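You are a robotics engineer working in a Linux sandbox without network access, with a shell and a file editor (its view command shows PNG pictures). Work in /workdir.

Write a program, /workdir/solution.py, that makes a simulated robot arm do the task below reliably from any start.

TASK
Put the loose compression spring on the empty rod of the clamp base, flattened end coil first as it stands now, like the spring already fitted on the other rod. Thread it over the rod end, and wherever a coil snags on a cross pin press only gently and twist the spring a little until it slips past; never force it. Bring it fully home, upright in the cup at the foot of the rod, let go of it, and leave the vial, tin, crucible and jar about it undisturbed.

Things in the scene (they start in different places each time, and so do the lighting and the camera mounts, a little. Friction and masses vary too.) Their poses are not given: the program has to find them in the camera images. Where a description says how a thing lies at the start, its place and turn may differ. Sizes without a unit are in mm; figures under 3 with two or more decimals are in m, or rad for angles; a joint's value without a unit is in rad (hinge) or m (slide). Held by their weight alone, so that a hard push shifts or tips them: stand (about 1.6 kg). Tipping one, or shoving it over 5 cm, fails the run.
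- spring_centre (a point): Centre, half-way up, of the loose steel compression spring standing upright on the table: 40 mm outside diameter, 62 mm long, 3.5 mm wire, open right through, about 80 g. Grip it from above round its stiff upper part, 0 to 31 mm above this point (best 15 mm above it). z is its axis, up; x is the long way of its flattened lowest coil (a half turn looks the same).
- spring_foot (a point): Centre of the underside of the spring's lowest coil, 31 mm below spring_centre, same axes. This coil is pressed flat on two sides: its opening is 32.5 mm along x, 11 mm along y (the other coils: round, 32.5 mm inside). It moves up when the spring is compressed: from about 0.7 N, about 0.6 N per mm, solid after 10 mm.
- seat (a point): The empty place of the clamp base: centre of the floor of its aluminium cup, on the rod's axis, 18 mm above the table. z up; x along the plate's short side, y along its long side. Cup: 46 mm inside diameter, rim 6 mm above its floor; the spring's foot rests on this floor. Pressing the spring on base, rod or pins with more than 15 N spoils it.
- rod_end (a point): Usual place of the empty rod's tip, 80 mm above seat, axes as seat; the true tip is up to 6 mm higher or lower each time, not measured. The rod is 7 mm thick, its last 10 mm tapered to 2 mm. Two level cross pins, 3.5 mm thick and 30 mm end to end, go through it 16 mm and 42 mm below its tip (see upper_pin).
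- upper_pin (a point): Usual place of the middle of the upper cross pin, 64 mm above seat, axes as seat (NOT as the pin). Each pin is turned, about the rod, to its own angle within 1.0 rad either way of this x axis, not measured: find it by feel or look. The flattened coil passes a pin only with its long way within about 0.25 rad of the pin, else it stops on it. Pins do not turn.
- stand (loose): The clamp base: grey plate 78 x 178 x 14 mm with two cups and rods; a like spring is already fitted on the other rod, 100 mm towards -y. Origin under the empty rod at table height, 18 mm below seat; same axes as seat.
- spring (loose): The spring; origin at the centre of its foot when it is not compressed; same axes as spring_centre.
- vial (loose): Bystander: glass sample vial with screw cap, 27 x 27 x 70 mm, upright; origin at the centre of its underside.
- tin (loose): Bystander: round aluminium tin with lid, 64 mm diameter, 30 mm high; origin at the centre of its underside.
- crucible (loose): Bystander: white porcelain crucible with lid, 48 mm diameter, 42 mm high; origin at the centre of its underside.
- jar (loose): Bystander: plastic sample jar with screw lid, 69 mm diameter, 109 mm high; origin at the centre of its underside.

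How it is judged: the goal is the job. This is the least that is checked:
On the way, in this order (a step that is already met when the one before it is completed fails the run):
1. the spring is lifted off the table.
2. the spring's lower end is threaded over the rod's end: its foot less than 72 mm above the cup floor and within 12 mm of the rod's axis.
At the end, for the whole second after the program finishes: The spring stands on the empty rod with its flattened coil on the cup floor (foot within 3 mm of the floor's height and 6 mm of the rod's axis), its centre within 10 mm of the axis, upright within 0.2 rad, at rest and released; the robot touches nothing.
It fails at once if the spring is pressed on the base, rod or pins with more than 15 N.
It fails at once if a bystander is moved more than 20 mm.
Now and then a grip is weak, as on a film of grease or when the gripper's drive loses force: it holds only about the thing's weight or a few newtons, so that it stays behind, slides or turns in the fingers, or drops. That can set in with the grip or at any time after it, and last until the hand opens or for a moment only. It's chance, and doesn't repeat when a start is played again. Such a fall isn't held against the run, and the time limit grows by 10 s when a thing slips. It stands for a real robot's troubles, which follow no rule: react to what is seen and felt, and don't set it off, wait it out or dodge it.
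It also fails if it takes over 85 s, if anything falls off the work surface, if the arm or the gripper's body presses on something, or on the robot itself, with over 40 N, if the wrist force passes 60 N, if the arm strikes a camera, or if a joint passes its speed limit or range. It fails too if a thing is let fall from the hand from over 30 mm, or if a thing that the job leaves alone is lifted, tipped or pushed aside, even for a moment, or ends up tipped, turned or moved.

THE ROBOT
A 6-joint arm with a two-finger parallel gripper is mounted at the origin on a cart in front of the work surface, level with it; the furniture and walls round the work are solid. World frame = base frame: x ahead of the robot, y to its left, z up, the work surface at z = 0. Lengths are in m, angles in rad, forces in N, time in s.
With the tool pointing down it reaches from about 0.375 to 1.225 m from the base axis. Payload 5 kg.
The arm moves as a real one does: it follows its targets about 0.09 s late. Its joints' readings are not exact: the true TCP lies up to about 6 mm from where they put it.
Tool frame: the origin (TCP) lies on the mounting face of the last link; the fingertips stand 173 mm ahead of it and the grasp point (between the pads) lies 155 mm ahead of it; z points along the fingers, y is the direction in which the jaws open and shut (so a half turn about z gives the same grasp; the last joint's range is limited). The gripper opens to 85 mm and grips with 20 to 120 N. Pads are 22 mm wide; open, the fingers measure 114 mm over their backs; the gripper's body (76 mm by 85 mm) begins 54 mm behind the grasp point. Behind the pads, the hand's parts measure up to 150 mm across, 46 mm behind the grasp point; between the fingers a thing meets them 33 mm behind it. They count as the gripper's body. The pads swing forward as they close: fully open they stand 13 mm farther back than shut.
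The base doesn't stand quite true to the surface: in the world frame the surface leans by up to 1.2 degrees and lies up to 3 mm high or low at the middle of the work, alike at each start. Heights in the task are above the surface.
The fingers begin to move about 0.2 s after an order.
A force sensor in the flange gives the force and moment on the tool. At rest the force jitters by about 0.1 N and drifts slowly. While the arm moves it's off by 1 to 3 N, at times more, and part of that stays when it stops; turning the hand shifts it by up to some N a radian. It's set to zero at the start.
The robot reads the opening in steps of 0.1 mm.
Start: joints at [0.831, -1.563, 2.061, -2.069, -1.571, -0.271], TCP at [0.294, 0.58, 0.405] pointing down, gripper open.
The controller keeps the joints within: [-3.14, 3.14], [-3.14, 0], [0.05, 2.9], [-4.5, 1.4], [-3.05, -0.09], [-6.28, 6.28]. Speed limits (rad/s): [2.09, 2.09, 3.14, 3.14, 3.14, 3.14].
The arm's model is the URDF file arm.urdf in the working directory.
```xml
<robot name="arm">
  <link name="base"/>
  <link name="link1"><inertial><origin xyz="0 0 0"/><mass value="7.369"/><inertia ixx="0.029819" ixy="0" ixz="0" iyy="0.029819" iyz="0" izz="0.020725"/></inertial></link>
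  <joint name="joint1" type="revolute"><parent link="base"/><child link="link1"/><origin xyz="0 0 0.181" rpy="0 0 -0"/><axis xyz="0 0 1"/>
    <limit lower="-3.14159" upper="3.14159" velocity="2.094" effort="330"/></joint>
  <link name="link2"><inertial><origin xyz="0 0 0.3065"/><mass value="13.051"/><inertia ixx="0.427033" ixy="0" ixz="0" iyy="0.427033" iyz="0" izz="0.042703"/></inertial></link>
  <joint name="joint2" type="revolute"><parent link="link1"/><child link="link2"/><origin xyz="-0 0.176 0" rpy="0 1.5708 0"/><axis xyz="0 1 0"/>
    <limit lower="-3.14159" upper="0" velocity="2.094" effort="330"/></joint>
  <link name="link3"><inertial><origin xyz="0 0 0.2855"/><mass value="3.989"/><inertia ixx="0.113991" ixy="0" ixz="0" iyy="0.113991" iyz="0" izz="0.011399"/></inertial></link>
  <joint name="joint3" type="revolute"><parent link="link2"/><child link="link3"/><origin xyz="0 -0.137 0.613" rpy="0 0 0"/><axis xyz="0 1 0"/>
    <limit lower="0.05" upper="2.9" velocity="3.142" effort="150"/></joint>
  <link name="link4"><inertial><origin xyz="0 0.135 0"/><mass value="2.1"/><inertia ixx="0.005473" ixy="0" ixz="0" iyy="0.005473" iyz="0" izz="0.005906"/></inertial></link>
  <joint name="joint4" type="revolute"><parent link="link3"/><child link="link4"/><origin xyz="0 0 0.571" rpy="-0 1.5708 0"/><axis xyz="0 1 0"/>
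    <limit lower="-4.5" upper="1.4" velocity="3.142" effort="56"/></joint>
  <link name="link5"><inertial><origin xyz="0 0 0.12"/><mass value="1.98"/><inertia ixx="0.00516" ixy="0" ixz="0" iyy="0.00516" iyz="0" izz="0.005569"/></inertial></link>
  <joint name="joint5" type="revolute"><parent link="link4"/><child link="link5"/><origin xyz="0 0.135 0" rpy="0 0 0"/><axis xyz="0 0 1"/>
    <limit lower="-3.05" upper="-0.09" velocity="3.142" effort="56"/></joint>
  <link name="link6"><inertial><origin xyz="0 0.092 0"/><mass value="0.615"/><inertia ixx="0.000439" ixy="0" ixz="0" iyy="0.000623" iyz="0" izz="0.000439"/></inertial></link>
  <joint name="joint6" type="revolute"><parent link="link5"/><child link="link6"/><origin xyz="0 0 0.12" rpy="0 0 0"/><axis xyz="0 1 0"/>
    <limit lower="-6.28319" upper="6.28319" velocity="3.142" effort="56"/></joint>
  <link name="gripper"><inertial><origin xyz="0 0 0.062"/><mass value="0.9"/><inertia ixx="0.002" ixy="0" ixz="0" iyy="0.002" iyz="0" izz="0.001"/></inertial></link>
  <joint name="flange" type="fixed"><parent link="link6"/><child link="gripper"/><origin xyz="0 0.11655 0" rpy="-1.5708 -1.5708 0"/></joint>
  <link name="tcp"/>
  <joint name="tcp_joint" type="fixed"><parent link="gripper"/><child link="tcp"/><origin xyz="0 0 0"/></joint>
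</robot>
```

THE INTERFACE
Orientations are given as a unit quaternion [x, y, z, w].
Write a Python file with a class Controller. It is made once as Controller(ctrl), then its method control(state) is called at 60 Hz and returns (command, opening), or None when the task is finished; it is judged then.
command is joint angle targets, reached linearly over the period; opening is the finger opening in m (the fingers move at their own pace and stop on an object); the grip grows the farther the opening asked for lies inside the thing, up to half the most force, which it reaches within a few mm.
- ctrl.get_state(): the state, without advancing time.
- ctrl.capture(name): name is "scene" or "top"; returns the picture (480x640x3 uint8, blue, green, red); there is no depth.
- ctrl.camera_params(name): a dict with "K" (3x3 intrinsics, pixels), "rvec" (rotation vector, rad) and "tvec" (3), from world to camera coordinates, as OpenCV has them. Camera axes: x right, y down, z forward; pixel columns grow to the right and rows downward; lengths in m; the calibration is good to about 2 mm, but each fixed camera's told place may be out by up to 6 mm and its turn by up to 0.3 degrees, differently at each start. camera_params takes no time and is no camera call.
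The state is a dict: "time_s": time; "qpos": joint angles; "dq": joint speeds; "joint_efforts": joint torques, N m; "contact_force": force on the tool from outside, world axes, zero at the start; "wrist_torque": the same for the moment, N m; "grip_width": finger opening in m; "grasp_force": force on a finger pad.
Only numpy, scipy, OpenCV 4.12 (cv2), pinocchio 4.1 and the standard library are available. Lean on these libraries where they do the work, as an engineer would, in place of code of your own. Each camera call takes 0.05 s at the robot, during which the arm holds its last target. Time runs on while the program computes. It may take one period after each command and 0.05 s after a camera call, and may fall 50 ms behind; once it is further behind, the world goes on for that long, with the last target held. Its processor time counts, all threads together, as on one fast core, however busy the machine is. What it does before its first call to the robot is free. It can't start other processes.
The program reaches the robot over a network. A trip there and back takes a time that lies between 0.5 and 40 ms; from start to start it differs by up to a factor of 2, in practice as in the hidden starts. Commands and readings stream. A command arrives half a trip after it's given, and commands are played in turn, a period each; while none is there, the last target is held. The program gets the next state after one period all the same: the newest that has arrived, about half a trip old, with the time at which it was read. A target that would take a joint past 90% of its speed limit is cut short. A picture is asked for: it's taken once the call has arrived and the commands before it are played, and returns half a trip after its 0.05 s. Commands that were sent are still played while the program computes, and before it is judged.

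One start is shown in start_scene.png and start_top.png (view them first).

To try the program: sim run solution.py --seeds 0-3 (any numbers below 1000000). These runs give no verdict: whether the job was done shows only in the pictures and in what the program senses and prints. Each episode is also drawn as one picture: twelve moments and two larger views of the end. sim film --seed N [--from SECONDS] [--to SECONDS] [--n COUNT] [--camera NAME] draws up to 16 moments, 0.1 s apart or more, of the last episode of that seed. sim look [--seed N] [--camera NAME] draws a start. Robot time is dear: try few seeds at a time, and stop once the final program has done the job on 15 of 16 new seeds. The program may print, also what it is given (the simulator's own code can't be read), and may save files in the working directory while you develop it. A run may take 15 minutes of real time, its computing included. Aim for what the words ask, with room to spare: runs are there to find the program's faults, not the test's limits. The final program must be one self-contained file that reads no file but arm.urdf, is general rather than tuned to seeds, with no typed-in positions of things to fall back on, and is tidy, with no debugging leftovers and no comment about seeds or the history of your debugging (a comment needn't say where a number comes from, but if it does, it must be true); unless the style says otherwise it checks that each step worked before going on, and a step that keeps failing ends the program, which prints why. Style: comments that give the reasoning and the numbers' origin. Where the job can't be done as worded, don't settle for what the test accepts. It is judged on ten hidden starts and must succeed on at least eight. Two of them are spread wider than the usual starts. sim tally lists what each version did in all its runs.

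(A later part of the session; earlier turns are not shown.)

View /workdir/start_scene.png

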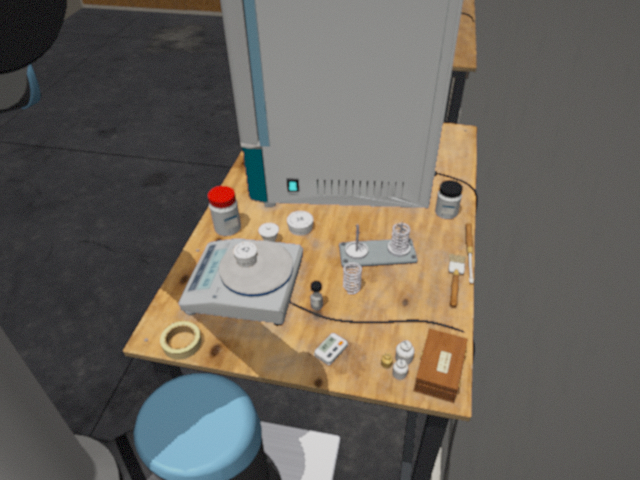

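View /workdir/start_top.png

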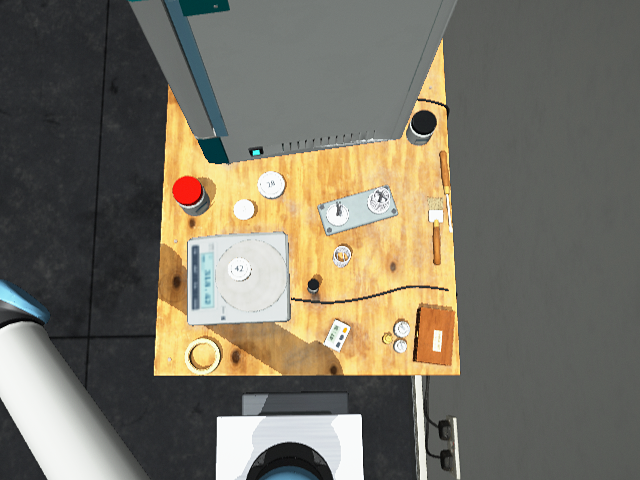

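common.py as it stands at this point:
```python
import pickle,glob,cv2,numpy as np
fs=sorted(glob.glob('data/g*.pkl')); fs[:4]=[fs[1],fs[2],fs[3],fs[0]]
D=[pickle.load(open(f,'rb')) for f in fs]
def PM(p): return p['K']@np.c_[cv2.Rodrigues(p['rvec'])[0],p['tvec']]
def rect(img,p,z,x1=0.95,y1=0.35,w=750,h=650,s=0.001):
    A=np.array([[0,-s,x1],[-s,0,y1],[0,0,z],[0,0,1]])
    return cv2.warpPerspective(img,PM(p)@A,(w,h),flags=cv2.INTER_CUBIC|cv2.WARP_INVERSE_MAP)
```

```bash
cd /workdir; cat > solution.py <<'E'
"""Thread the loose compression spring onto the empty rod of the clamp base.

The cameras and the arm disagree by up to a centimetre, while the coils clear the
cross pins by only 1.25 mm a side. The gap is closed in three steps:

1. The top camera finds the base, the spring and the way its flattened coil (the
   "slot") points.
2. The jaws square the spring from two sides, which puts it on the hand's axis. A
   second look then gives the offset between camera and arm, good enough to get the
   rod's tip into the slot.
3. With the rod in the slot, the hand feels for the slot's four walls and centres on
   the rod. It then goes down, twisting under a light press wherever a pin stops it.

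The job is one generator that yields once per control period. A step that goes wrong
raises Setback; the arm then lets go safely, looks again and resumes from what it sees.
"""
from collections import deque

import cv2
import numpy as np
import pinocchio as pin
from scipy.ndimage import distance_transform_edt, map_coordinates
from scipy.optimize import least_squares

cv2.setNumThreads(1)  # processor time is charged for all threads together

# Sizes from the task sheet (m).
SPRING_R, BORE_R, SPRING_LEN, WIRE = 0.020, 0.01625, 0.062, 0.0035
SLOT_W, ROD_R, PIN_HALF = 0.011, 0.0035, 0.015
PLATE = (0.078, 0.178, 0.014)
ROD_GAP, SEAT_H, TIP_H, TIP_SPREAD = 0.100, 0.018, 0.098, 0.006
PIN_DEPTHS = (0.016, 0.042)
PRELOAD, RATE = 0.7, 600.0  # N and N/m with which the foot gives way
GRASP_AHEAD = 0.155
DT = 1 / 60

# Height of the foot above the table when it rests on the upper and the lower pin.
PIN_RESTS = tuple(TIP_H - depth + WIRE / 2 for depth in PIN_DEPTHS)
# Grasp point above the foot. The tip ends up to 86 mm above the foot and the hand has
# 33 mm of room behind the grasp point, so 53 mm is the least; 5 mm more is margin.
GRIP_H = 0.058
SQUARING_H = 0.050  # lower, so that a finger slides the spring rather than tips it
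TRAVEL_H = 0.160  # empty hand: the fingertips clear the 109 mm jar by 3 cm
CARRY_H = TIP_H + TIP_SPREAD + 0.018  # foot; clears the tip even after a slide in the fingers
# Openings. The gripped spring reads about 36.5 mm.
WIDE, NARROW, SHUT, EMPTY = 0.078, 0.054, 0.028, 0.032
TOUCH = 2.0  # N along z; in slow moves the reading wanders by up to about 1 N
# Sideways touch is read from the wrist moment: at the foot's lever of 0.21 m its noise
# of 0.01 N m is only 0.05 N, a tenth of what the force reading wanders.
LEVER = GRASP_AHEAD + GRIP_H
SIDE_TOUCH = 0.3  # N
ATTEMPTS = 5

UP = np.array([0.0, 0.0, 1.0])
# Plan-view grid over the part of the surface that the arm works on.
CELL = 0.002
GRID_X = np.arange(0.25, 0.95, CELL)
GRID_Y = np.arange(-0.45, 0.45, CELL)
PIN_ANGLES = np.linspace(-1.0, 1.0, 21)


class Setback(Exception):
    """A step did not work, but a fresh look may allow another try."""


class Stuck(Exception):
    """The job cannot go on."""


# ---------------------------------------------------------------- geometry

def wrap(angle, period=np.pi):
    """Nearest equivalent to zero; slot, pins and jaws all repeat every half turn."""
    return (angle + period / 2) % period - period / 2


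def unit(angle):
    return np.array([np.cos(angle), np.sin(angle), 0.0])


def at(xy, z):
    return np.array([xy[0], xy[1], z])


def circle(centre, radius):
    t = np.linspace(0, 2 * np.pi, 24, endpoint=False)
    return centre + radius * np.c_[np.cos(t), np.sin(t), 0 * t]


def cylinder(xy, z, length, radius):
    return np.r_[circle(at(xy, z), radius), circle(at(xy, z + length), radius)]


def other_rod(stand):
    return (at(stand, 0) - ROD_GAP * unit(stand[2] + np.pi / 2))[:2]


def plate_corners(stand):
    middle = at((stand[:2] + other_rod(stand)) / 2, 0)
    ex, ey = unit(stand[2]) * PLATE[0] / 2, unit(stand[2] + np.pi / 2) * PLATE[1] / 2
    return np.array([middle + i * ex + j * ey + z * UP
                     for z in (0, PLATE[2]) for i, j in ((-1, -1), (-1, 1), (1, 1), (1, -1))])


def cells(points):
    """Plan-view (column, row) of world points."""
    return (np.asarray(points)[..., 1::-1] - [GRID_Y[0], GRID_X[0]]) / CELL


# ---------------------------------------------------------------- vision

class View:
    """A picture with its calibration, and the layers that the detectors use."""

    def __init__(self, frames, params):
        rot = cv2.Rodrigues(np.asarray(params["rvec"], float))[0]
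        self.matrix = np.asarray(params["K"]) @ np.c_[rot, params["tvec"]]
        blue, green, red = cv2.split(np.mean(frames, axis=0, dtype=np.float32))
        self.light = (blue + green + red) / 3
        # The bench is orange wood and the parts are grey. The red-blue ratio tells them
        # apart in light and shadow alike; scaling by the wood's own ratio removes the
        # lamp's tint. Result: 0 on wood, 1 on anything grey, white or black.
        chroma = (red - blue) / (red + blue + 10)
        wood = np.median(chroma[(chroma > 0.2) & (self.light > 60)])
        self.grey = np.clip((0.78 * wood - chroma) / (0.62 * wood), 0, 1)
        self.thing = np.maximum(self.grey, red > 1.9 * green + 10)  # red things too

    def project(self, points):
        h = np.asarray(points) @ self.matrix[:, :3].T + self.matrix[:, 3]
        return h[..., :2] / h[..., 2:]

    def shift(self, offset):
        """Correct the calibration so that a point p is drawn where p + offset was."""
        self.matrix[:, 3] += self.matrix[:, :3] @ offset

    def sample(self, layer, points):
        return map_coordinates(layer, self.project(points).T[::-1], order=1, mode="nearest")

    def plan(self, layer, z):
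        """The layer as it falls on the plan-view grid at height z."""
        to_world = np.array([[0, CELL, GRID_X[0]], [CELL, 0, GRID_Y[0]], [0, 0, z], [0, 0, 1]])
        return cv2.warpPerspective(layer, self.matrix @ to_world, (len(GRID_Y), len(GRID_X)),
                                   flags=cv2.INTER_LINEAR | cv2.WARP_INVERSE_MAP)

    def window(self, points, margin):
        """The pixels (u, v) of a box round the points."""
        uv = self.project(points)
        lo = np.maximum(uv.min(0).astype(int) - margin, 0)
        hi = np.minimum(uv.max(0).astype(int) + margin + 2, self.grey.shape[::-1])
        v, u = np.mgrid[lo[1]:hi[1], lo[0]:hi[0]]
        return np.c_[u.ravel(), v.ravel()]

    def inside(self, pixels, points):
        """How far (px) each pixel lies inside the outline of a convex body."""
        uv = self.project(points)
        hull = uv[cv2.convexHull(uv.astype(np.float32), returnPoints=False)[:, 0]]
        edge = np.roll(hull, -1, 0) - hull
        normal = np.c_[-edge[:, 1], edge[:, 0]] / (np.linalg.norm(edge, axis=1)[:, None] + 1e-9)
        return (pixels @ normal.T - (hull * normal).sum(1)).min(1)

    def inside_bar(self, pixels, start, end, radius):
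        """The same for a round bar."""
        a, b, beside = self.project([start, end, start + [0, radius, 0]])
        t = np.clip((pixels - a) @ (b - a) / ((b - a) @ (b - a)), 0, 1)
        return np.linalg.norm(beside - a) - np.linalg.norm(pixels - a - t[:, None] * (b - a), axis=1)


def read(layer, pixels):
    return layer[pixels[:, 1], pixels[:, 0]]


def soft(inside, blur=0.35):
    """Share of a pixel covered; smooth, so that fits reach a fraction of a pixel."""
    return 0.5 + 0.5 * np.tanh(inside / (2 * blur))


def agreement(drawn, seen):
    """Correlation of a drawn outline with the picture; 0 where either is blank."""
    return np.corrcoef(drawn, seen)[0, 1] if min(drawn.std(), seen.std()) > 1e-3 else 0.0


def fit(misfit, guess):
    """Robust fit of (x, y) or (x, y, yaw)."""
    return least_squares(misfit, guess, x_scale=[0.002, 0.002, 0.1][:len(guess)],
                         loss="soft_l1", f_scale=0.3, max_nfev=15, ftol=1e-4).x


def mean_over(image, mask):
    return cv2.filter2D(image, -1, (mask / mask.sum()).astype(np.float32))


def guess_stand(top):
    """Rough (x, y, yaw): the grey rectangle of the plate's size with wood round it."""
    grey = top.plan(top.grey, PLATE[2] / 2)[::2, ::2]
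    x, y = np.mgrid[-28:29, -28:29] * 2 * CELL
    found = []
    for yaw in np.arange(-np.pi / 2, np.pi / 2, np.pi / 24):
        c, s = np.cos(yaw), np.sin(yaw)
        out = np.maximum(np.abs(c * x + s * y) - PLATE[0] / 2, np.abs(c * y - s * x) - PLATE[1] / 2)
        score = mean_over(grey, out < 0) - mean_over(grey, (out > 0.002) & (out < 0.014))
        _, best, _, (col, row) = cv2.minMaxLoc(score)
        found.append((best, yaw, GRID_X[2 * row], GRID_Y[2 * col]))
    _, yaw, *middle = max(found)
    ends = [np.r_[middle + ROD_GAP / 2 * unit(a + np.pi / 2)[:2], a] for a in (yaw, yaw + np.pi)]
    # The empty cup shows its bright floor; the other is shaded by its spring.
    return max(ends, key=lambda p: top.sample(top.light, circle(at(p, SEAT_H), 0.014)).mean())


def fit_stand(view, stand):
    """Refine the base's pose on the plate's outline. Returns (pose, agreement)."""
    for _ in range(2):  # the second pass centres the band of pixels on the outline
        pixels = view.window(plate_corners(stand), 6)
        keep = np.abs(view.inside(pixels, plate_corners(stand))) < 5
        for rod in (stand, other_rod(stand)):  # rods and springs hide part of it
            keep &= view.inside(pixels, cylinder(rod, SEAT_H, TIP_H - SEAT_H, SPRING_R)) < -1
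        pixels = pixels[keep]
        seen = read(view.grey, pixels)
        stand = fit(lambda p: soft(view.inside(pixels, plate_corners(p))) - seen, stand)
    return stand, agreement(soft(view.inside(pixels, plate_corners(stand))), seen)


def draw_spring(view, pixels, x, y, slot=None):
    """An upright spring from above: a tube, with the slot's two bars seen down its bore."""
    foot, head = at((x, y), WIRE / 2), at((x, y), SPRING_LEN - WIRE / 2)
    body = soft(view.inside(pixels, np.r_[circle(foot, SPRING_R), circle(head, SPRING_R)]))
    clear = soft(np.minimum(view.inside(pixels, circle(foot, BORE_R)),
                            view.inside(pixels, circle(head, BORE_R))))
    if slot is not None:
        for side in (-1, 1):
            middle, half = foot + side * (SLOT_W + WIRE) / 2 * unit(slot + np.pi / 2), BORE_R * unit(slot)
            clear = clear * soft(-view.inside_bar(pixels, middle - half, middle + half, WIRE / 2), 0.25)
    return body * (1 - clear)


def fit_spring(top, xy):
    """Refine an upright spring's (x, y, slot angle). Returns (pose, agreement)."""
    body = cylinder(xy, 0, SPRING_LEN, SPRING_R)
    pixels = top.window(body, 5)
    pixels = pixels[top.inside(pixels, body) > -4]
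    seen = read(top.grey, pixels)
    weight = np.clip((read(top.light, pixels) - 35) / 25, 0.1, 1)  # a black cable is no bar

    def misfit(pose):
        return weight * (draw_spring(top, pixels, *pose) - seen)

    xy = fit(misfit, xy)
    slot = min(np.arange(0, np.pi, np.pi / 18), key=lambda a: np.abs(misfit([*xy, a])).sum())
    pose = fit(misfit, [*xy, slot])
    return pose, agreement(draw_spring(top, pixels, *pose), seen)


def find_spring(top):
    """Pose of the spring standing on the table, or None."""
    radius = np.hypot(*np.mgrid[-18:19, -18:19]) * CELL
    wall = (radius >= BORE_R) & (radius <= SPRING_R)
    middle = top.plan(top.grey, SPRING_LEN / 2)
    # Grey wall at every height, wood round it, and wood down the bore (unlike a lid).
    score = (np.min([mean_over(top.plan(top.grey, z), wall) for z in (0.002, 0.03, 0.06)], 0)
             - mean_over(middle, np.abs(radius - 0.031) < 0.003) - 0.7 * mean_over(middle, radius < 0.009))
    for _ in range(3):
        col, row = cv2.minMaxLoc(score)[3]
        pose, match = fit_spring(top, np.array([GRID_X[row], GRID_Y[col]]))
        if match > 0.75:  # in trial pictures the spring gave over 0.8, other things under 0.7
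            return pose
        cv2.circle(score, (col, row), 15, -1.0, -1)
    return None


def pin_evidence(view, stand, blur):
    """How well a pin explains the picture, by [tip height, which pin, PIN_ANGLES]."""
    seat, tip = at(stand, SEAT_H), at(stand, TIP_H)
    pixels = view.window([at(stand, 0.05), tip], 11)
    # A pin is a thin line: darker than the cup or plate behind it, greyer than the wood.
    disc = cv2.getStructuringElement(cv2.MORPH_ELLIPSE, (7, 7))
    dark = 1 - view.light / (cv2.morphologyEx(view.light, cv2.MORPH_CLOSE, disc) + 1)
    thin = np.maximum(np.clip(dark / 0.45, 0, 1), cv2.morphologyEx(view.grey, cv2.MORPH_TOPHAT, disc))
    seen = read(thin, pixels)
    # Line the model up with the rod itself, which also shows how strongly steel stands out.
    nudge = max((np.array([du, 0]) for du in np.linspace(-1.5, 1.5, 13)),
                key=lambda d: soft(view.inside_bar(pixels - d, seat, tip, ROD_R), blur) @ seen)
    pixels = pixels - nudge
    on_rod = view.inside_bar(pixels, seat, tip, ROD_R)
    rod, strength = soft(on_rod, blur), np.median(seen[on_rod > 0.5])
    rest = seen / max(strength, 0.2) - rod
    shifts = np.linspace(-TIP_SPREAD, TIP_SPREAD, 5)
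    evidence = np.zeros((len(shifts), 2, len(PIN_ANGLES)))
    for i, j, k in np.ndindex(evidence.shape):
        centre = tip + (shifts[i] - PIN_DEPTHS[j]) * UP
        half = (PIN_HALF - WIRE / 2) * unit(stand[2] + PIN_ANGLES[k])
        on_pin = view.inside_bar(pixels, centre - half, centre + half, WIRE / 2)
        drawn = 0.7 * soft(on_pin, blur) * (1 - rod)  # too thin to reach the rod's contrast
        evidence[i, j, k] = drawn @ (2 * np.minimum(rest, 0.8) - drawn)  # drop in squared error
    return evidence


def guess_pins(top, scene, stand):
    """Likeliest angles of the two pins on the base. Shadows can mislead; touch decides."""
    evidence = pin_evidence(top, stand, 0.25) + 2 * pin_evidence(scene, stand, 0.4)
    return PIN_ANGLES[evidence[evidence.max(2).sum(1).argmax()].argmax(1)]


def height_on_rod(before, now, stand):
    """Height of the foot of a spring on the rod, from what has changed in the side view."""
    pixels = now.window(cylinder(stand, SEAT_H, PIN_RESTS[0] + SPRING_LEN - SEAT_H, SPRING_R), 4)
    change = np.maximum(np.abs(now.light - before.light) / 25, np.abs(now.grey - before.grey) / 0.4)
    seen = read(cv2.blur(np.minimum(change, 1), (3, 3)), pixels)
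    match, height = max(
        (agreement(soft(now.inside(pixels, cylinder(stand, z, SPRING_LEN, SPRING_R))), seen), z)
        for z in np.arange(SEAT_H - 0.008, PIN_RESTS[0] + 0.008, 0.002))
    return height if match > 0.5 else None


class Surroundings:
    """Room left for the hand by the things that stand on the table."""

    LEVELS = np.arange(0.015, 0.15, 0.005)
    # Blocks of the hand: (lowest point above the grasp point, reach beyond a pad's face,
    # half thickness). Fingers, then their flaring links, then the knuckles at the body.
    BLOCKS = ((-0.018, 0.0145, 0.012), (0.015, 0.030, 0.015), (0.038, 0.045, 0.020))

    def __init__(self, views, stand, spring):
        # A thing stands at a place up to the height where either camera sees wood through it.
        solid = np.ones((len(GRID_X), len(GRID_Y)), bool)
        self.height = np.zeros(solid.shape, np.float32)
        for z in self.LEVELS:
            for view in views:
                solid &= view.plan(view.thing, z) > 0.3
            self.height[solid] = z
        # The known parts are drawn in from their sizes.
        footprint = np.round(cells(plate_corners(stand)[:4])).astype(np.int32)
        cv2.fillConvexPoly(self.height, footprint, PLATE[2])
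        cv2.polylines(self.height, [footprint], True, PLATE[2], 5)
        for xy, radius, z in ((spring, 0.032, 0.0), (stand, PIN_HALF, TIP_H + TIP_SPREAD),
                              (other_rod(stand), SPRING_R, TIP_H + TIP_SPREAD)):
            cv2.circle(self.height, np.round(cells(xy)).astype(int).tolist(), round(radius / CELL), z, -1)

    def clearance(self, point, opening):
        """Function of the hand's yaw: its least distance from anything, grasp point at `point`."""
        away = np.hypot(GRID_X[:, None] - point[0], GRID_Y - point[1])
        yaws = np.linspace(0, np.pi, 37)
        room = np.full(len(yaws), np.inf)
        for rise, reach, thickness in self.BLOCKS:
            # What is within the spring's own radius goes between the fingers.
            blocked = (self.height > min(point[2] + rise - 0.005, self.LEVELS[-2])) & (away > SPRING_R)
            free = (distance_transform_edt(~blocked) - distance_transform_edt(blocked)) * CELL
            for i, yaw in enumerate(yaws):
                outline = [point + s * (opening / 2 + r) * unit(yaw + np.pi / 2) + t * unit(yaw)
                           for s in (-1, 1) for r in (0, reach / 2, reach) for t in (-thickness, 0, thickness)]
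                room[i] = min(room[i], map_coordinates(free, cells(outline).T[::-1], order=1, mode="nearest").min())
        return lambda yaw: np.interp(np.mod(yaw, np.pi), yaws, room)


# ---------------------------------------------------------------- arm

class Arm:
    """Tool-down moves of the grasp point. A yaw is the heading of the tool's x axis."""

    def __init__(self, ctrl):
        self.model = pin.buildModelFromUrdf("arm.urdf")
        self.data = self.model.createData()
        self.tcp = self.model.getFrameId("tcp")
        self.readings = deque(maxlen=30)
        self.holding = False
        state = ctrl.get_state()
        self.sense(state)
        self.joints = np.array(state["qpos"], float)
        self.target = self.here.copy()
        rotation = self.data.oMf[self.tcp].rotation
        self.yaw = np.arctan2(rotation[1, 0], rotation[0, 0])
        self.opening = WIDE

    def sense(self, state):
        pin.framesForwardKinematics(self.model, self.data, np.asarray(state["qpos"], float))
        self.here = self.data.oMf[self.tcp].act(GRASP_AHEAD * UP)
        self.width, self.pad_force = state["grip_width"], state["grasp_force"]
        mx, my, mz = state["wrist_torque"]
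        self.readings.append((-my / LEVER, mx / LEVER, state["contact_force"][2], mz))

    def load(self, count=3):
        """Mean of the last readings: force x, y, z at the spring's foot, and moment about z.

        The zero shifts with every move and turn, so only differences mean anything.
        """
        return np.mean(list(self.readings)[-count:], axis=0)

    def command(self):
        heading = unit(self.yaw)
        goal = pin.SE3(np.c_[heading, np.cross(-UP, heading), -UP], self.target + GRASP_AHEAD * UP)
        for _ in range(2):  # Newton steps; the last period's answer is always close
            pin.framesForwardKinematics(self.model, self.data, self.joints)
            error = pin.log6(self.data.oMf[self.tcp].actInv(goal)).vector
            jacobian = pin.computeFrameJacobian(self.model, self.data, self.joints, self.tcp)
            self.joints = self.joints + np.linalg.solve(jacobian, error)
        return self.joints.copy(), self.opening

    def tick(self):
        yield
        if self.holding and self.width < EMPTY:
            self.holding = False
            raise Setback("the spring slipped out of the fingers")

    def wait(self, seconds):
        for _ in range(round(seconds / DT)):
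            yield from self.tick()

    def settle(self):
        """Let the arm catch up (0.09 s lag plus the network), then read the load at rest."""
        yield from self.wait(0.3)
        return self.load(7)

    def move(self, point, yaw=None, speed=0.6, accel=1.6, guard=None):
        """Straight minimum-jerk move. `guard` (N) stops a descent that lands on something."""
        start, start_yaw, zero = self.target.copy(), self.yaw, self.load(7)
        turn = 0.0 if yaw is None else yaw - start_yaw
        length = np.linalg.norm(point - start)
        # The profile peaks at 1.875 times the mean speed and 5.77 length / time^2;
        # 2.2 rad/s is 70 % of the last joint's limit.
        seconds = max(1.875 * length / speed, np.sqrt(5.77 * length / accel), 1.875 * abs(turn) / 2.2, 0.1)
        for u in np.linspace(0, 1, int(seconds / DT) + 2)[1:]:
            share = u ** 3 * (10 - 15 * u + 6 * u * u)
            self.target, self.yaw = start + share * (point - start), start_yaw + share * turn
            yield from self.tick()
            if guard and (self.load() - zero)[2] > guard:
                self.target = self.here.copy()
                raise Setback("the hand met something on its way down")

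    def rise(self, z, **limits):
        yield from self.move(at(self.target, z), **limits)

    def set_jaws(self, opening, pace=np.inf):
        """Move the fingers, at most `pace` m/s, and wait until they arrive or grip."""
        self.holding = False
        while abs(opening - self.opening) > 1e-9:
            self.opening += np.clip(opening - self.opening, -pace * DT, pace * DT)
            yield from self.tick()
            if opening < self.width and self.pad_force > 20:
                break
        self.opening = opening
        for _ in range(round(1.0 / DT)):
            if abs(self.width - opening) < 0.002 or (opening < self.width and self.pad_force > 20):
                break
            yield from self.tick()
        yield from self.wait(0.1)

    def give_way(self, force):
        """Yield to a sideways force. At 1.5 mm/s per N a 3 N/mm contact is stable despite the lag."""
        size = np.linalg.norm(force[:2])
        if size > SIDE_TOUCH:
            self.target[:2] += force[:2] / size * min(0.0015 * (size - SIDE_TOUCH), 0.005) * DT

    def lower(self, z_end, speed=0.010, zero=None):
        """Go down until the spring is pressed with TOUCH.

        Returns the height of the grasp point at which contact began, or None at z_end.
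        """
        if zero is None:
            zero = yield from self.settle()
        while self.target[2] > z_end:
            self.target[2] -= speed * DT
            yield from self.tick()
            force = (self.load() - zero)[:3]
            if self.holding:
                self.give_way(force)
            if force[2] > TOUCH:
                self.target[2] = self.here[2]  # take back what the lagging arm has yet to travel
                force = (yield from self.settle()) - zero
                if force[2] > 0.6 * TOUCH:  # else it was only the sensor wandering
                    return self.here[2] + (min(force[2], 2 * TOUCH) - PRELOAD) / RATE
        return None

    def feel(self, direction, free, reach, zero):
        """Move sideways to a touch; returns how far along `direction` it is, or None.

        The first `free` metres are covered quickly. At 5 mm/s the lag adds under 1 mm, so
        the push stays near 2 N; 6 N at the pin's height would tip the base.
        """
        start = self.target @ direction
        while (gone := self.target @ direction - start) < reach:
            self.target += (0.018 if gone < free else 0.005) * DT * direction
            yield from self.tick()
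            force = (self.load() - zero)[:3]
            self.give_way(force - (force @ direction) * direction)
            if -force @ direction > SIDE_TOUCH and gone > 0.001:
                touch = self.here @ direction
                self.target += (touch - 0.001 - self.target @ direction) * direction
                yield from self.wait(0.2)
                return touch
        return None

    def twist(self, yaw_end, zero):
        """Turn with the foot pressed on a pin. True once the foot has dropped past it."""
        sense = np.sign(yaw_end - self.yaw)
        pressed = (self.load(7) - zero)[2]
        while (yaw_end - self.yaw) * sense > 0:
            self.yaw += sense * 0.45 * DT
            yield from self.tick()
            if (self.load(6) - zero)[2] < 0.35 * pressed:
                return True
            # The moment's zero creeps as the hand turns, so a jam shows as a quick change.
            if sense * (self.load(30) - self.load())[3] > 0.05:
                yield from self.move(self.target, self.yaw - sense * 0.2)
                return ((yield from self.settle()) - zero)[2] < 0.35 * pressed
        return False


# ---------------------------------------------------------------- the job

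class Controller:
    def __init__(self, ctrl):
        self.ctrl = ctrl
        self.arm = Arm(ctrl)
        # From where it starts the arm hides nothing, so it returns there for each look.
        self.home, self.home_yaw = self.arm.target.copy(), self.arm.yaw
        self.stand = None  # x, y, yaw as the top camera sees it
        self.pins = None  # world angles of the upper and lower pin
        self.first_scene = self.room = None
        self.offset = None  # arm's x, y minus the top camera's
        self.table_z = 0.0  # the table's height as the arm reads it
        self.picked_at = self.rod = None  # the arm's x, y
        self.slot_in_hand = 0.0  # slot angle minus hand yaw
        self.slot = 0.0  # slot angle when the spring was last held
        self.steps = self.job()

    def control(self, state):
        self.arm.sense(state)
        try:
            next(self.steps)
        except StopIteration:
            return None
        except Stuck as reason:
            print("Giving up:", reason)
            return None
        return self.arm.command()

    def job(self):
        setbacks = 0
        while True:
            spring, height = yield from self.look()
            if spring is None and height < SEAT_H + 0.010:
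                print("Done: the spring stands in the cup.")
                return
            if setbacks >= ATTEMPTS:
                raise Stuck(f"{setbacks} tries have failed")
            try:
                if spring is None:
                    yield from self.regrip_on_rod(height)
                elif self.offset is None:
                    yield from self.square(spring)
                    continue
                else:
                    yield from self.pick(spring)
                    yield from self.enter()
                yield from self.thread()
            except Setback as reason:
                print("Setback:", reason)
            setbacks += 1
            yield from self.let_go()

    def look(self):
        """Returns (pose of the spring on the table, None) or (None, its height on the rod)."""
        arm = self.arm
        if np.linalg.norm(arm.target - self.home) > 0.01:
            yield from arm.rise(max(arm.target[2], self.table_z + TRAVEL_H))
            yield from arm.move(self.home, speed=0.8)
            yield from arm.wait(0.15)
        top, scene = (View([self.ctrl.capture(name) for _ in range(count)], self.ctrl.camera_params(name))
                      for name, count in (("top", 1), ("scene", 3)))  # the side camera is the noisier
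        first = self.stand is None
        self.stand, match = fit_stand(top, guess_stand(top) if first else self.stand)
        if match < 0.6:
            raise Stuck("the clamp base is not to be seen")
        scene.shift(at(fit_stand(scene, self.stand)[0] - self.stand, 0))
        spring = find_spring(top)
        if first:
            self.first_scene = scene
            self.pins = self.stand[2] + guess_pins(top, scene, self.stand)
        if spring is not None:
            self.room = Surroundings((top, scene), self.stand, spring)
            if self.offset is None and self.picked_at is not None:
                self.offset = self.picked_at - spring[:2]
            return spring, None
        height = None if self.rod is None else height_on_rod(self.first_scene, scene, self.stand)
        if height is None:
            raise Stuck("the spring stands neither on the table nor on the rod")
        return None, height

    def reach(self, xy, z, yaw, opening):
        """Bring the open hand down round the spring."""
        arm = self.arm
        arm.opening = opening
        yield from arm.move(at(xy, self.table_z + TRAVEL_H), self.home_yaw + wrap(yaw - self.home_yaw), speed=0.8)
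        yield from arm.wait(0.1)
        yield from arm.rise(z, speed=0.15, guard=6.0)

    def grip(self, pace=np.inf):
        yield from self.arm.set_jaws(SHUT, pace)
        if not EMPTY < self.arm.width < 2 * SPRING_R + 0.002:
            raise Setback(f"the jaws closed to {self.arm.width * 1000:.0f} mm, not on the spring")
        self.arm.holding = True

    def let_go(self):
        """Release the spring, first putting it back on the table if it hangs in the air."""
        arm = self.arm
        if arm.holding and arm.target[2] > self.table_z + GRIP_H + PIN_RESTS[0] + 0.025:
            try:
                yield from arm.move(at(self.picked_at, arm.target[2]))
                yield from arm.rise(self.table_z + GRIP_H + 0.020)
                yield from arm.lower(self.table_z + GRIP_H - 0.020, speed=0.015)
            except Setback as reason:
                print("Setback:", reason)
        yield from arm.set_jaws(max(NARROW, arm.opening))

    def square(self, spring):
        """Centre the standing spring on the hand's axis, and feel how high it stands."""
        arm, xy = self.arm, spring[:2]
        room = self.room.clearance(at(xy, SQUARING_H), WIDE)
        yaw = max(np.arange(0, np.pi / 2, 0.05), key=lambda a: min(room(a), room(a + np.pi / 2)))
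        yield from self.reach(xy, SQUARING_H, yaw, WIDE)
        yield from self.grip(pace=0.05)  # slowly, so that the spring slides and isn't knocked
        yield from arm.set_jaws(NARROW)
        arm.opening = WIDE
        yaw = arm.yaw - np.copysign(np.pi / 2, arm.yaw - self.home_yaw)
        if room(np.linspace(arm.yaw, yaw, 19)).min() < 0.015:  # turn above the neighbours
            yield from arm.rise(TRAVEL_H - 0.02)
        yield from arm.move(arm.target, yaw)
        yield from arm.wait(0.1)
        yield from arm.rise(SQUARING_H, speed=0.15, guard=6.0)
        yield from self.grip(pace=0.05)
        yield from arm.set_jaws(NARROW)
        # Nearly shut, the fingertips land on the top coil. They stand 18 mm ahead of the
        # grasp point when shut and 13 mm less when open; about 16.5 mm at this opening.
        on_top = SPRING_LEN + 0.0165
        yield from arm.rise(on_top + 0.014)
        yield from arm.set_jaws(0.026)
        contact = yield from arm.lower(on_top - 0.018, speed=0.012)
        if contact is None:
            raise Setback("the fingertips did not find the top of the spring")
        self.table_z, self.picked_at = contact - on_top, xy

    def entry_angle(self):
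        """A slot angle that stops on the upper pin, so that there is a known height to centre at."""
        return self.pins[0] + np.copysign(0.55, (self.pins[1] + self.stand[2]) / 2 - self.pins[0])

    def pick(self, spring):
        """Grip at the yaw that leaves the hand most room, here and while twisting on the rod."""
        arm = self.arm
        here = self.room.clearance(at(spring, GRIP_H), NARROW)
        there = self.room.clearance(at(self.stand, SEAT_H + GRIP_H), NARROW)
        likely = np.linspace(min(*self.pins, self.entry_angle()), max(*self.pins, self.entry_angle()), 9)
        possible = self.stand[2] + PIN_ANGLES

        def merit(slot_in_hand):
            least = min(here(spring[2] - slot_in_hand), there(likely - slot_in_hand).min())
            return min(least, 0.015) + 0.3 * np.minimum(there(possible - slot_in_hand), 0.03).mean()

        self.slot_in_hand = max(np.linspace(-np.pi / 2, np.pi / 2, 37), key=merit)
        self.picked_at = spring[:2] + self.offset
        yield from self.reach(self.picked_at, self.table_z + GRIP_H, spring[2] - self.slot_in_hand, NARROW)
        yield from self.grip()
        self.slot_in_hand = spring[2] - arm.yaw
        self.rod = self.stand[:2] + self.offset
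        yield from arm.rise(self.table_z + GRIP_H + CARRY_H, accel=0.8)

    def foot_height(self, z):
        return z - self.table_z - GRIP_H

    def enter(self):
        """Get the rod into the slot and centre the spring on it."""
        arm = self.arm
        above = self.table_z + GRIP_H + CARRY_H
        self.slot = self.entry_angle()
        yaw = arm.yaw + wrap(self.slot - self.slot_in_hand - arm.yaw)
        self.slot_in_hand = self.slot - yaw
        # The tip has 4.5 mm of room each way across the slot, 15 mm along it.
        for aside in (0.0, 0.006, -0.006):
            yield from arm.move(at(self.rod, above) + aside * unit(self.slot + np.pi / 2), yaw, accel=0.8)
            contact = yield from arm.lower(self.table_z + GRIP_H + PIN_RESTS[1] + 0.012, speed=0.014)
            if contact is not None:
                yield from arm.rise(contact + 0.0015)
            if (yield from self.centre(past_pin=contact is None)):
                return
            yield from arm.rise(above, speed=0.05)
        raise Setback("the rod was not felt inside the slot")

    def centre(self, past_pin):
        """Centre between the walls that the rod meets across and along the slot."""
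        arm = self.arm
        zero = yield from arm.settle()
        # With a pin inside the round coils, the play is only that of the pin.
        for angle, play in ((self.slot + np.pi / 2, SLOT_W - 2 * ROD_R),
                            (self.slot, 2 * (BORE_R - (PIN_HALF if past_pin else ROD_R)))):
            direction, start = unit(angle), arm.target.copy()
            far = yield from arm.feel(direction, play / 2 - 0.006, play / 2 + 0.008, zero)
            near = None if far is None else (yield from arm.feel(-direction, play - 0.005, play + 0.008, zero))
            if near is None or far + near < play - 0.008 or (far + near < 0.002 and not past_pin):
                yield from arm.move(start, speed=0.03)
                return False
            yield from arm.move(start + ((far - near) / 2 - start @ direction) * direction, speed=0.04, accel=0.2)
            yield from arm.wait(0.15)
        self.rod = arm.target[:2].copy()
        return True

    def turn_slot(self, angle):
        yield from self.arm.move(self.arm.target, angle - self.slot_in_hand)
        self.slot = angle

    def thread(self):
        """Go down the rod, twisting past each pin that stops the foot, to the cup's floor."""
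        arm = self.arm
        grip_z = self.table_z + GRIP_H  # the grasp point's height less the foot's
        # Between the pins the slot can turn freely. Here it is 4 mm clear of either, even
        # with the tip at an end of its range.
        between = grip_z + (PIN_RESTS[0] + PIN_RESTS[1]) / 2 - WIRE
        turned = arm.target[2] < between
        for _ in range(7):
            zero = yield from arm.settle()
            contact = yield from arm.lower(grip_z + SEAT_H - 0.010 if turned else between, zero=zero)
            if contact is None and not turned:
                yield from self.turn_slot(self.pins[1])
                turned = True
            elif contact is None:
                raise Setback("the cup's floor was not felt; the spring has slid up in the fingers")
            elif contact - grip_z < (SEAT_H + PIN_RESTS[1]) / 2:
                yield from arm.rise(contact)  # unload it, so that it doesn't jump when let go
                return
            else:
                which = int(turned)
                yield from self.pass_pin(which, contact, zero)
                if which == 0:
                    between = contact - (PIN_DEPTHS[1] - PIN_DEPTHS[0]) / 2 - WIRE
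        raise Setback("the spring keeps snagging")

    def pass_pin(self, which, contact, zero):
        """Press with about 2.5 N and twist, towards the pin as seen and then the other way."""
        arm = self.arm
        yield from arm.rise(contact - 0.003)
        yield from arm.settle()
        towards = self.pins[which] - self.slot
        if abs(towards) < 0.2:  # it wasn't where it seemed to be: try the wider side first
            towards = self.stand[2] - self.slot
        for sense in (np.copysign(1, towards), -np.copysign(1, towards)):
            end = self.stand[2] + sense * PIN_ANGLES[-1]
            if (end - self.slot) * sense <= 0:
                continue
            passed = yield from arm.twist(end - self.slot_in_hand, zero)
            self.slot = arm.yaw + self.slot_in_hand
            if passed:
                self.pins[which] = self.slot
                return
        raise Setback("twisting did not get the foot past the pin")

    def regrip_on_rod(self, height):
        """Take hold again of a spring that was left resting on a pin."""
        which = int(height < np.mean(PIN_RESTS))
        # It can only lean about the pin it rests on, and jaws square to that pin right it.
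        yield from self.reach(self.rod, self.table_z + GRIP_H + height, self.pins[which], WIDE)
        yield from self.grip(pace=0.05)
        self.slot_in_hand = self.slot - self.arm.yaw
E
cat > t2.py <<'E'
from common import *; from solution import *; import time
T=[]
for i,d in enumerate(D):
    t=[time.process_time()]
    top=View(d['top'][:1],d['top_p']); sc=View(d['scene'],d['scene_p'])
    s,e=fit_stand(top,guess_stand(top)); t.append(time.process_time())
    s2,e2=fit_stand(sc,s); sc.shift(at(s2-s,0))
    sp=find_spring(top);t.append(time.process_time())
    a=pin_evidence(top,s,.25);b=pin_evidence(sc,s,.4); g=guess_pins(top,sc,s); k=(a+2*b).max(2).sum(1).argmax()
    t.append(time.process_time())
    R=Surroundings((top,sc),s,sp); c1=R.clearance(at(sp,SQUARING_H),WIDE); c2=R.clearance(at(s,SEAT_H+GRIP_H),NARROW);t.append(time.process_time())
    A=np.arange(0,3.1,np.pi/8)
    print(i,s.round(3),round(e,2),sp.round(3),np.diff(t).round(2),k,g.round(1),PIN_ANGLES[a[k].argmax(1)].round(1),PIN_ANGLES[b[k].argmax(1)].round(1),(c1(A)*1e3).astype(int),(c2(A)*1e3).astype(int))
    T.append((R.height[::-1,::-1]*1700).astype('uint8'))
cv2.imwrite('z.png',np.vstack([np.hstack(T[i:i+4]) for i in range(0,12,4)]))
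E
export OMP_NUM_THREADS=1 OPENBLAS_NUM_THREADS=1; python3 t2.py
```

View /workdir/z.png

```text
0 [ 0.573 -0.161 -0.091] 0.96 [ 0.561 -0.069  0.323] [1.83 0.37 0.17 0.81] 3 [0.8 0.3] [0.8 0.3] [0.8 0.2] [-5 -7 -4 14 42 54 39 13] [22 24 41 60 66 53 32 20]
1 [ 0.636 -0.144  0.33 ] 0.95 [ 0.526 -0.089  0.465] [0.58 0.38 0.12 0.31] 1 [-0.1  0.6] [-0.1  0.6] [-0.2  0.7] [11 11 21 23 27 54 48 24] [21 22 23 41 52 52 54 33]
2 [ 0.671 -0.132 -0.054] 0.97 [ 0.428 -0.12   1.1  ] [0.79 0.35 0.12 0.25] 2 [ 0.4 -0.6] [ 0.5 -0.6] [ 0.4 -0.7] [-3  1 19 32 18 19 24 22] [24 24 40 28 27 27 29 22]
3 [ 0.614 -0.098  0.168] 0.95 [ 0.496 -0.215  1.596] [0.63 0.45 0.17 0.37] 0 [-0.1 -0.1] [-0.1 -0.1] [0. 0.] [88 90 68 38 29 29 46 66] [20 21 29 49 57 47 45 26]
4 [ 0.689 -0.081 -0.062] 0.94 [ 0.528 -0.147  2.664] [0.66 0.42 0.27 0.43] 1 [-0.2  0.5] [-0.1  0.5] [-0.2  0.5] [65 47 44 43 51 63 73 70] [ 22  23   6  -8 -12 -11  -5   9]
5 [ 0.63  -0.146  0.033] 0.93 [ 0.508 -0.251  0.581] [0.82 0.59 0.25 0.45] 0 [-0.2 -0.1] [-0.2 -0.2] [-0.1  0.1] [55 52 52 25 22 22 46 54] [23 22 35 56 61 59 39 24]
6 [ 0.683 -0.034  0.078] 0.95 [ 0.545 -0.186  0.618] [0.73 0.44 0.17 0.36] 3 [0.3 0.3] [0.3 0.3] [0.2 0.1] [62 58 57 64 50 51 53 75] [24 22 11  0 -5 -4  3 17]
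7 [ 0.569 -0.158  0.005] 0.95 [ 0.386 -0.188  1.562] [0.58 0.35 0.12 0.22] 0 [ 0.7 -1. ] [ 0.8 -1. ] [ 0.7 -1. ] [23 15  9  8 11  8  8 11] [23 22 37 57 69 58 38 23]
8 [ 0.578 -0.123  0.257] 0.94 [ 0.45  -0.186  1.243] [0.55 0.35 0.12 0.23] 3 [-0.2 -0.1] [-0.2 -0.1] [-0.2 -0.1] [32 42 61 52 46 43 42 31] [22 23 26 45 51 41 41 32]
9 [ 0.694 -0.09   0.251] 0.94 [ 0.447 -0.225  1.675] [0.6  0.4  0.14 0.28] 2 [0.9 0.7] [0.8 0.7] [0.9 0.7] [77 71 66 48 39 39 43 60] [21 22 16  2  3 -1  6 21]
10 [ 0.699 -0.148 -0.031] 0.94 [ 0.548 -0.123  0.141] [0.61 0.37 0.14 0.26] 1 [-0.8  0.4] [-0.8  0.4] [-0.7  0.3] [45 45 53 50 50 60 69 59] [23 23 10 -2 -4 -7 -1 15]
11 [ 0.69  -0.123 -0.082] 0.94 [ 0.395 -0.225  0.349] [0.7  0.43 0.19 0.37] 0 [ 0.9 -0.9] [ 0.9 -0.9] [ 0.8 -1. ] [41 55 41 24 -1  1  6 23] [23 24  9 -4 -6 -8  0 14]
```

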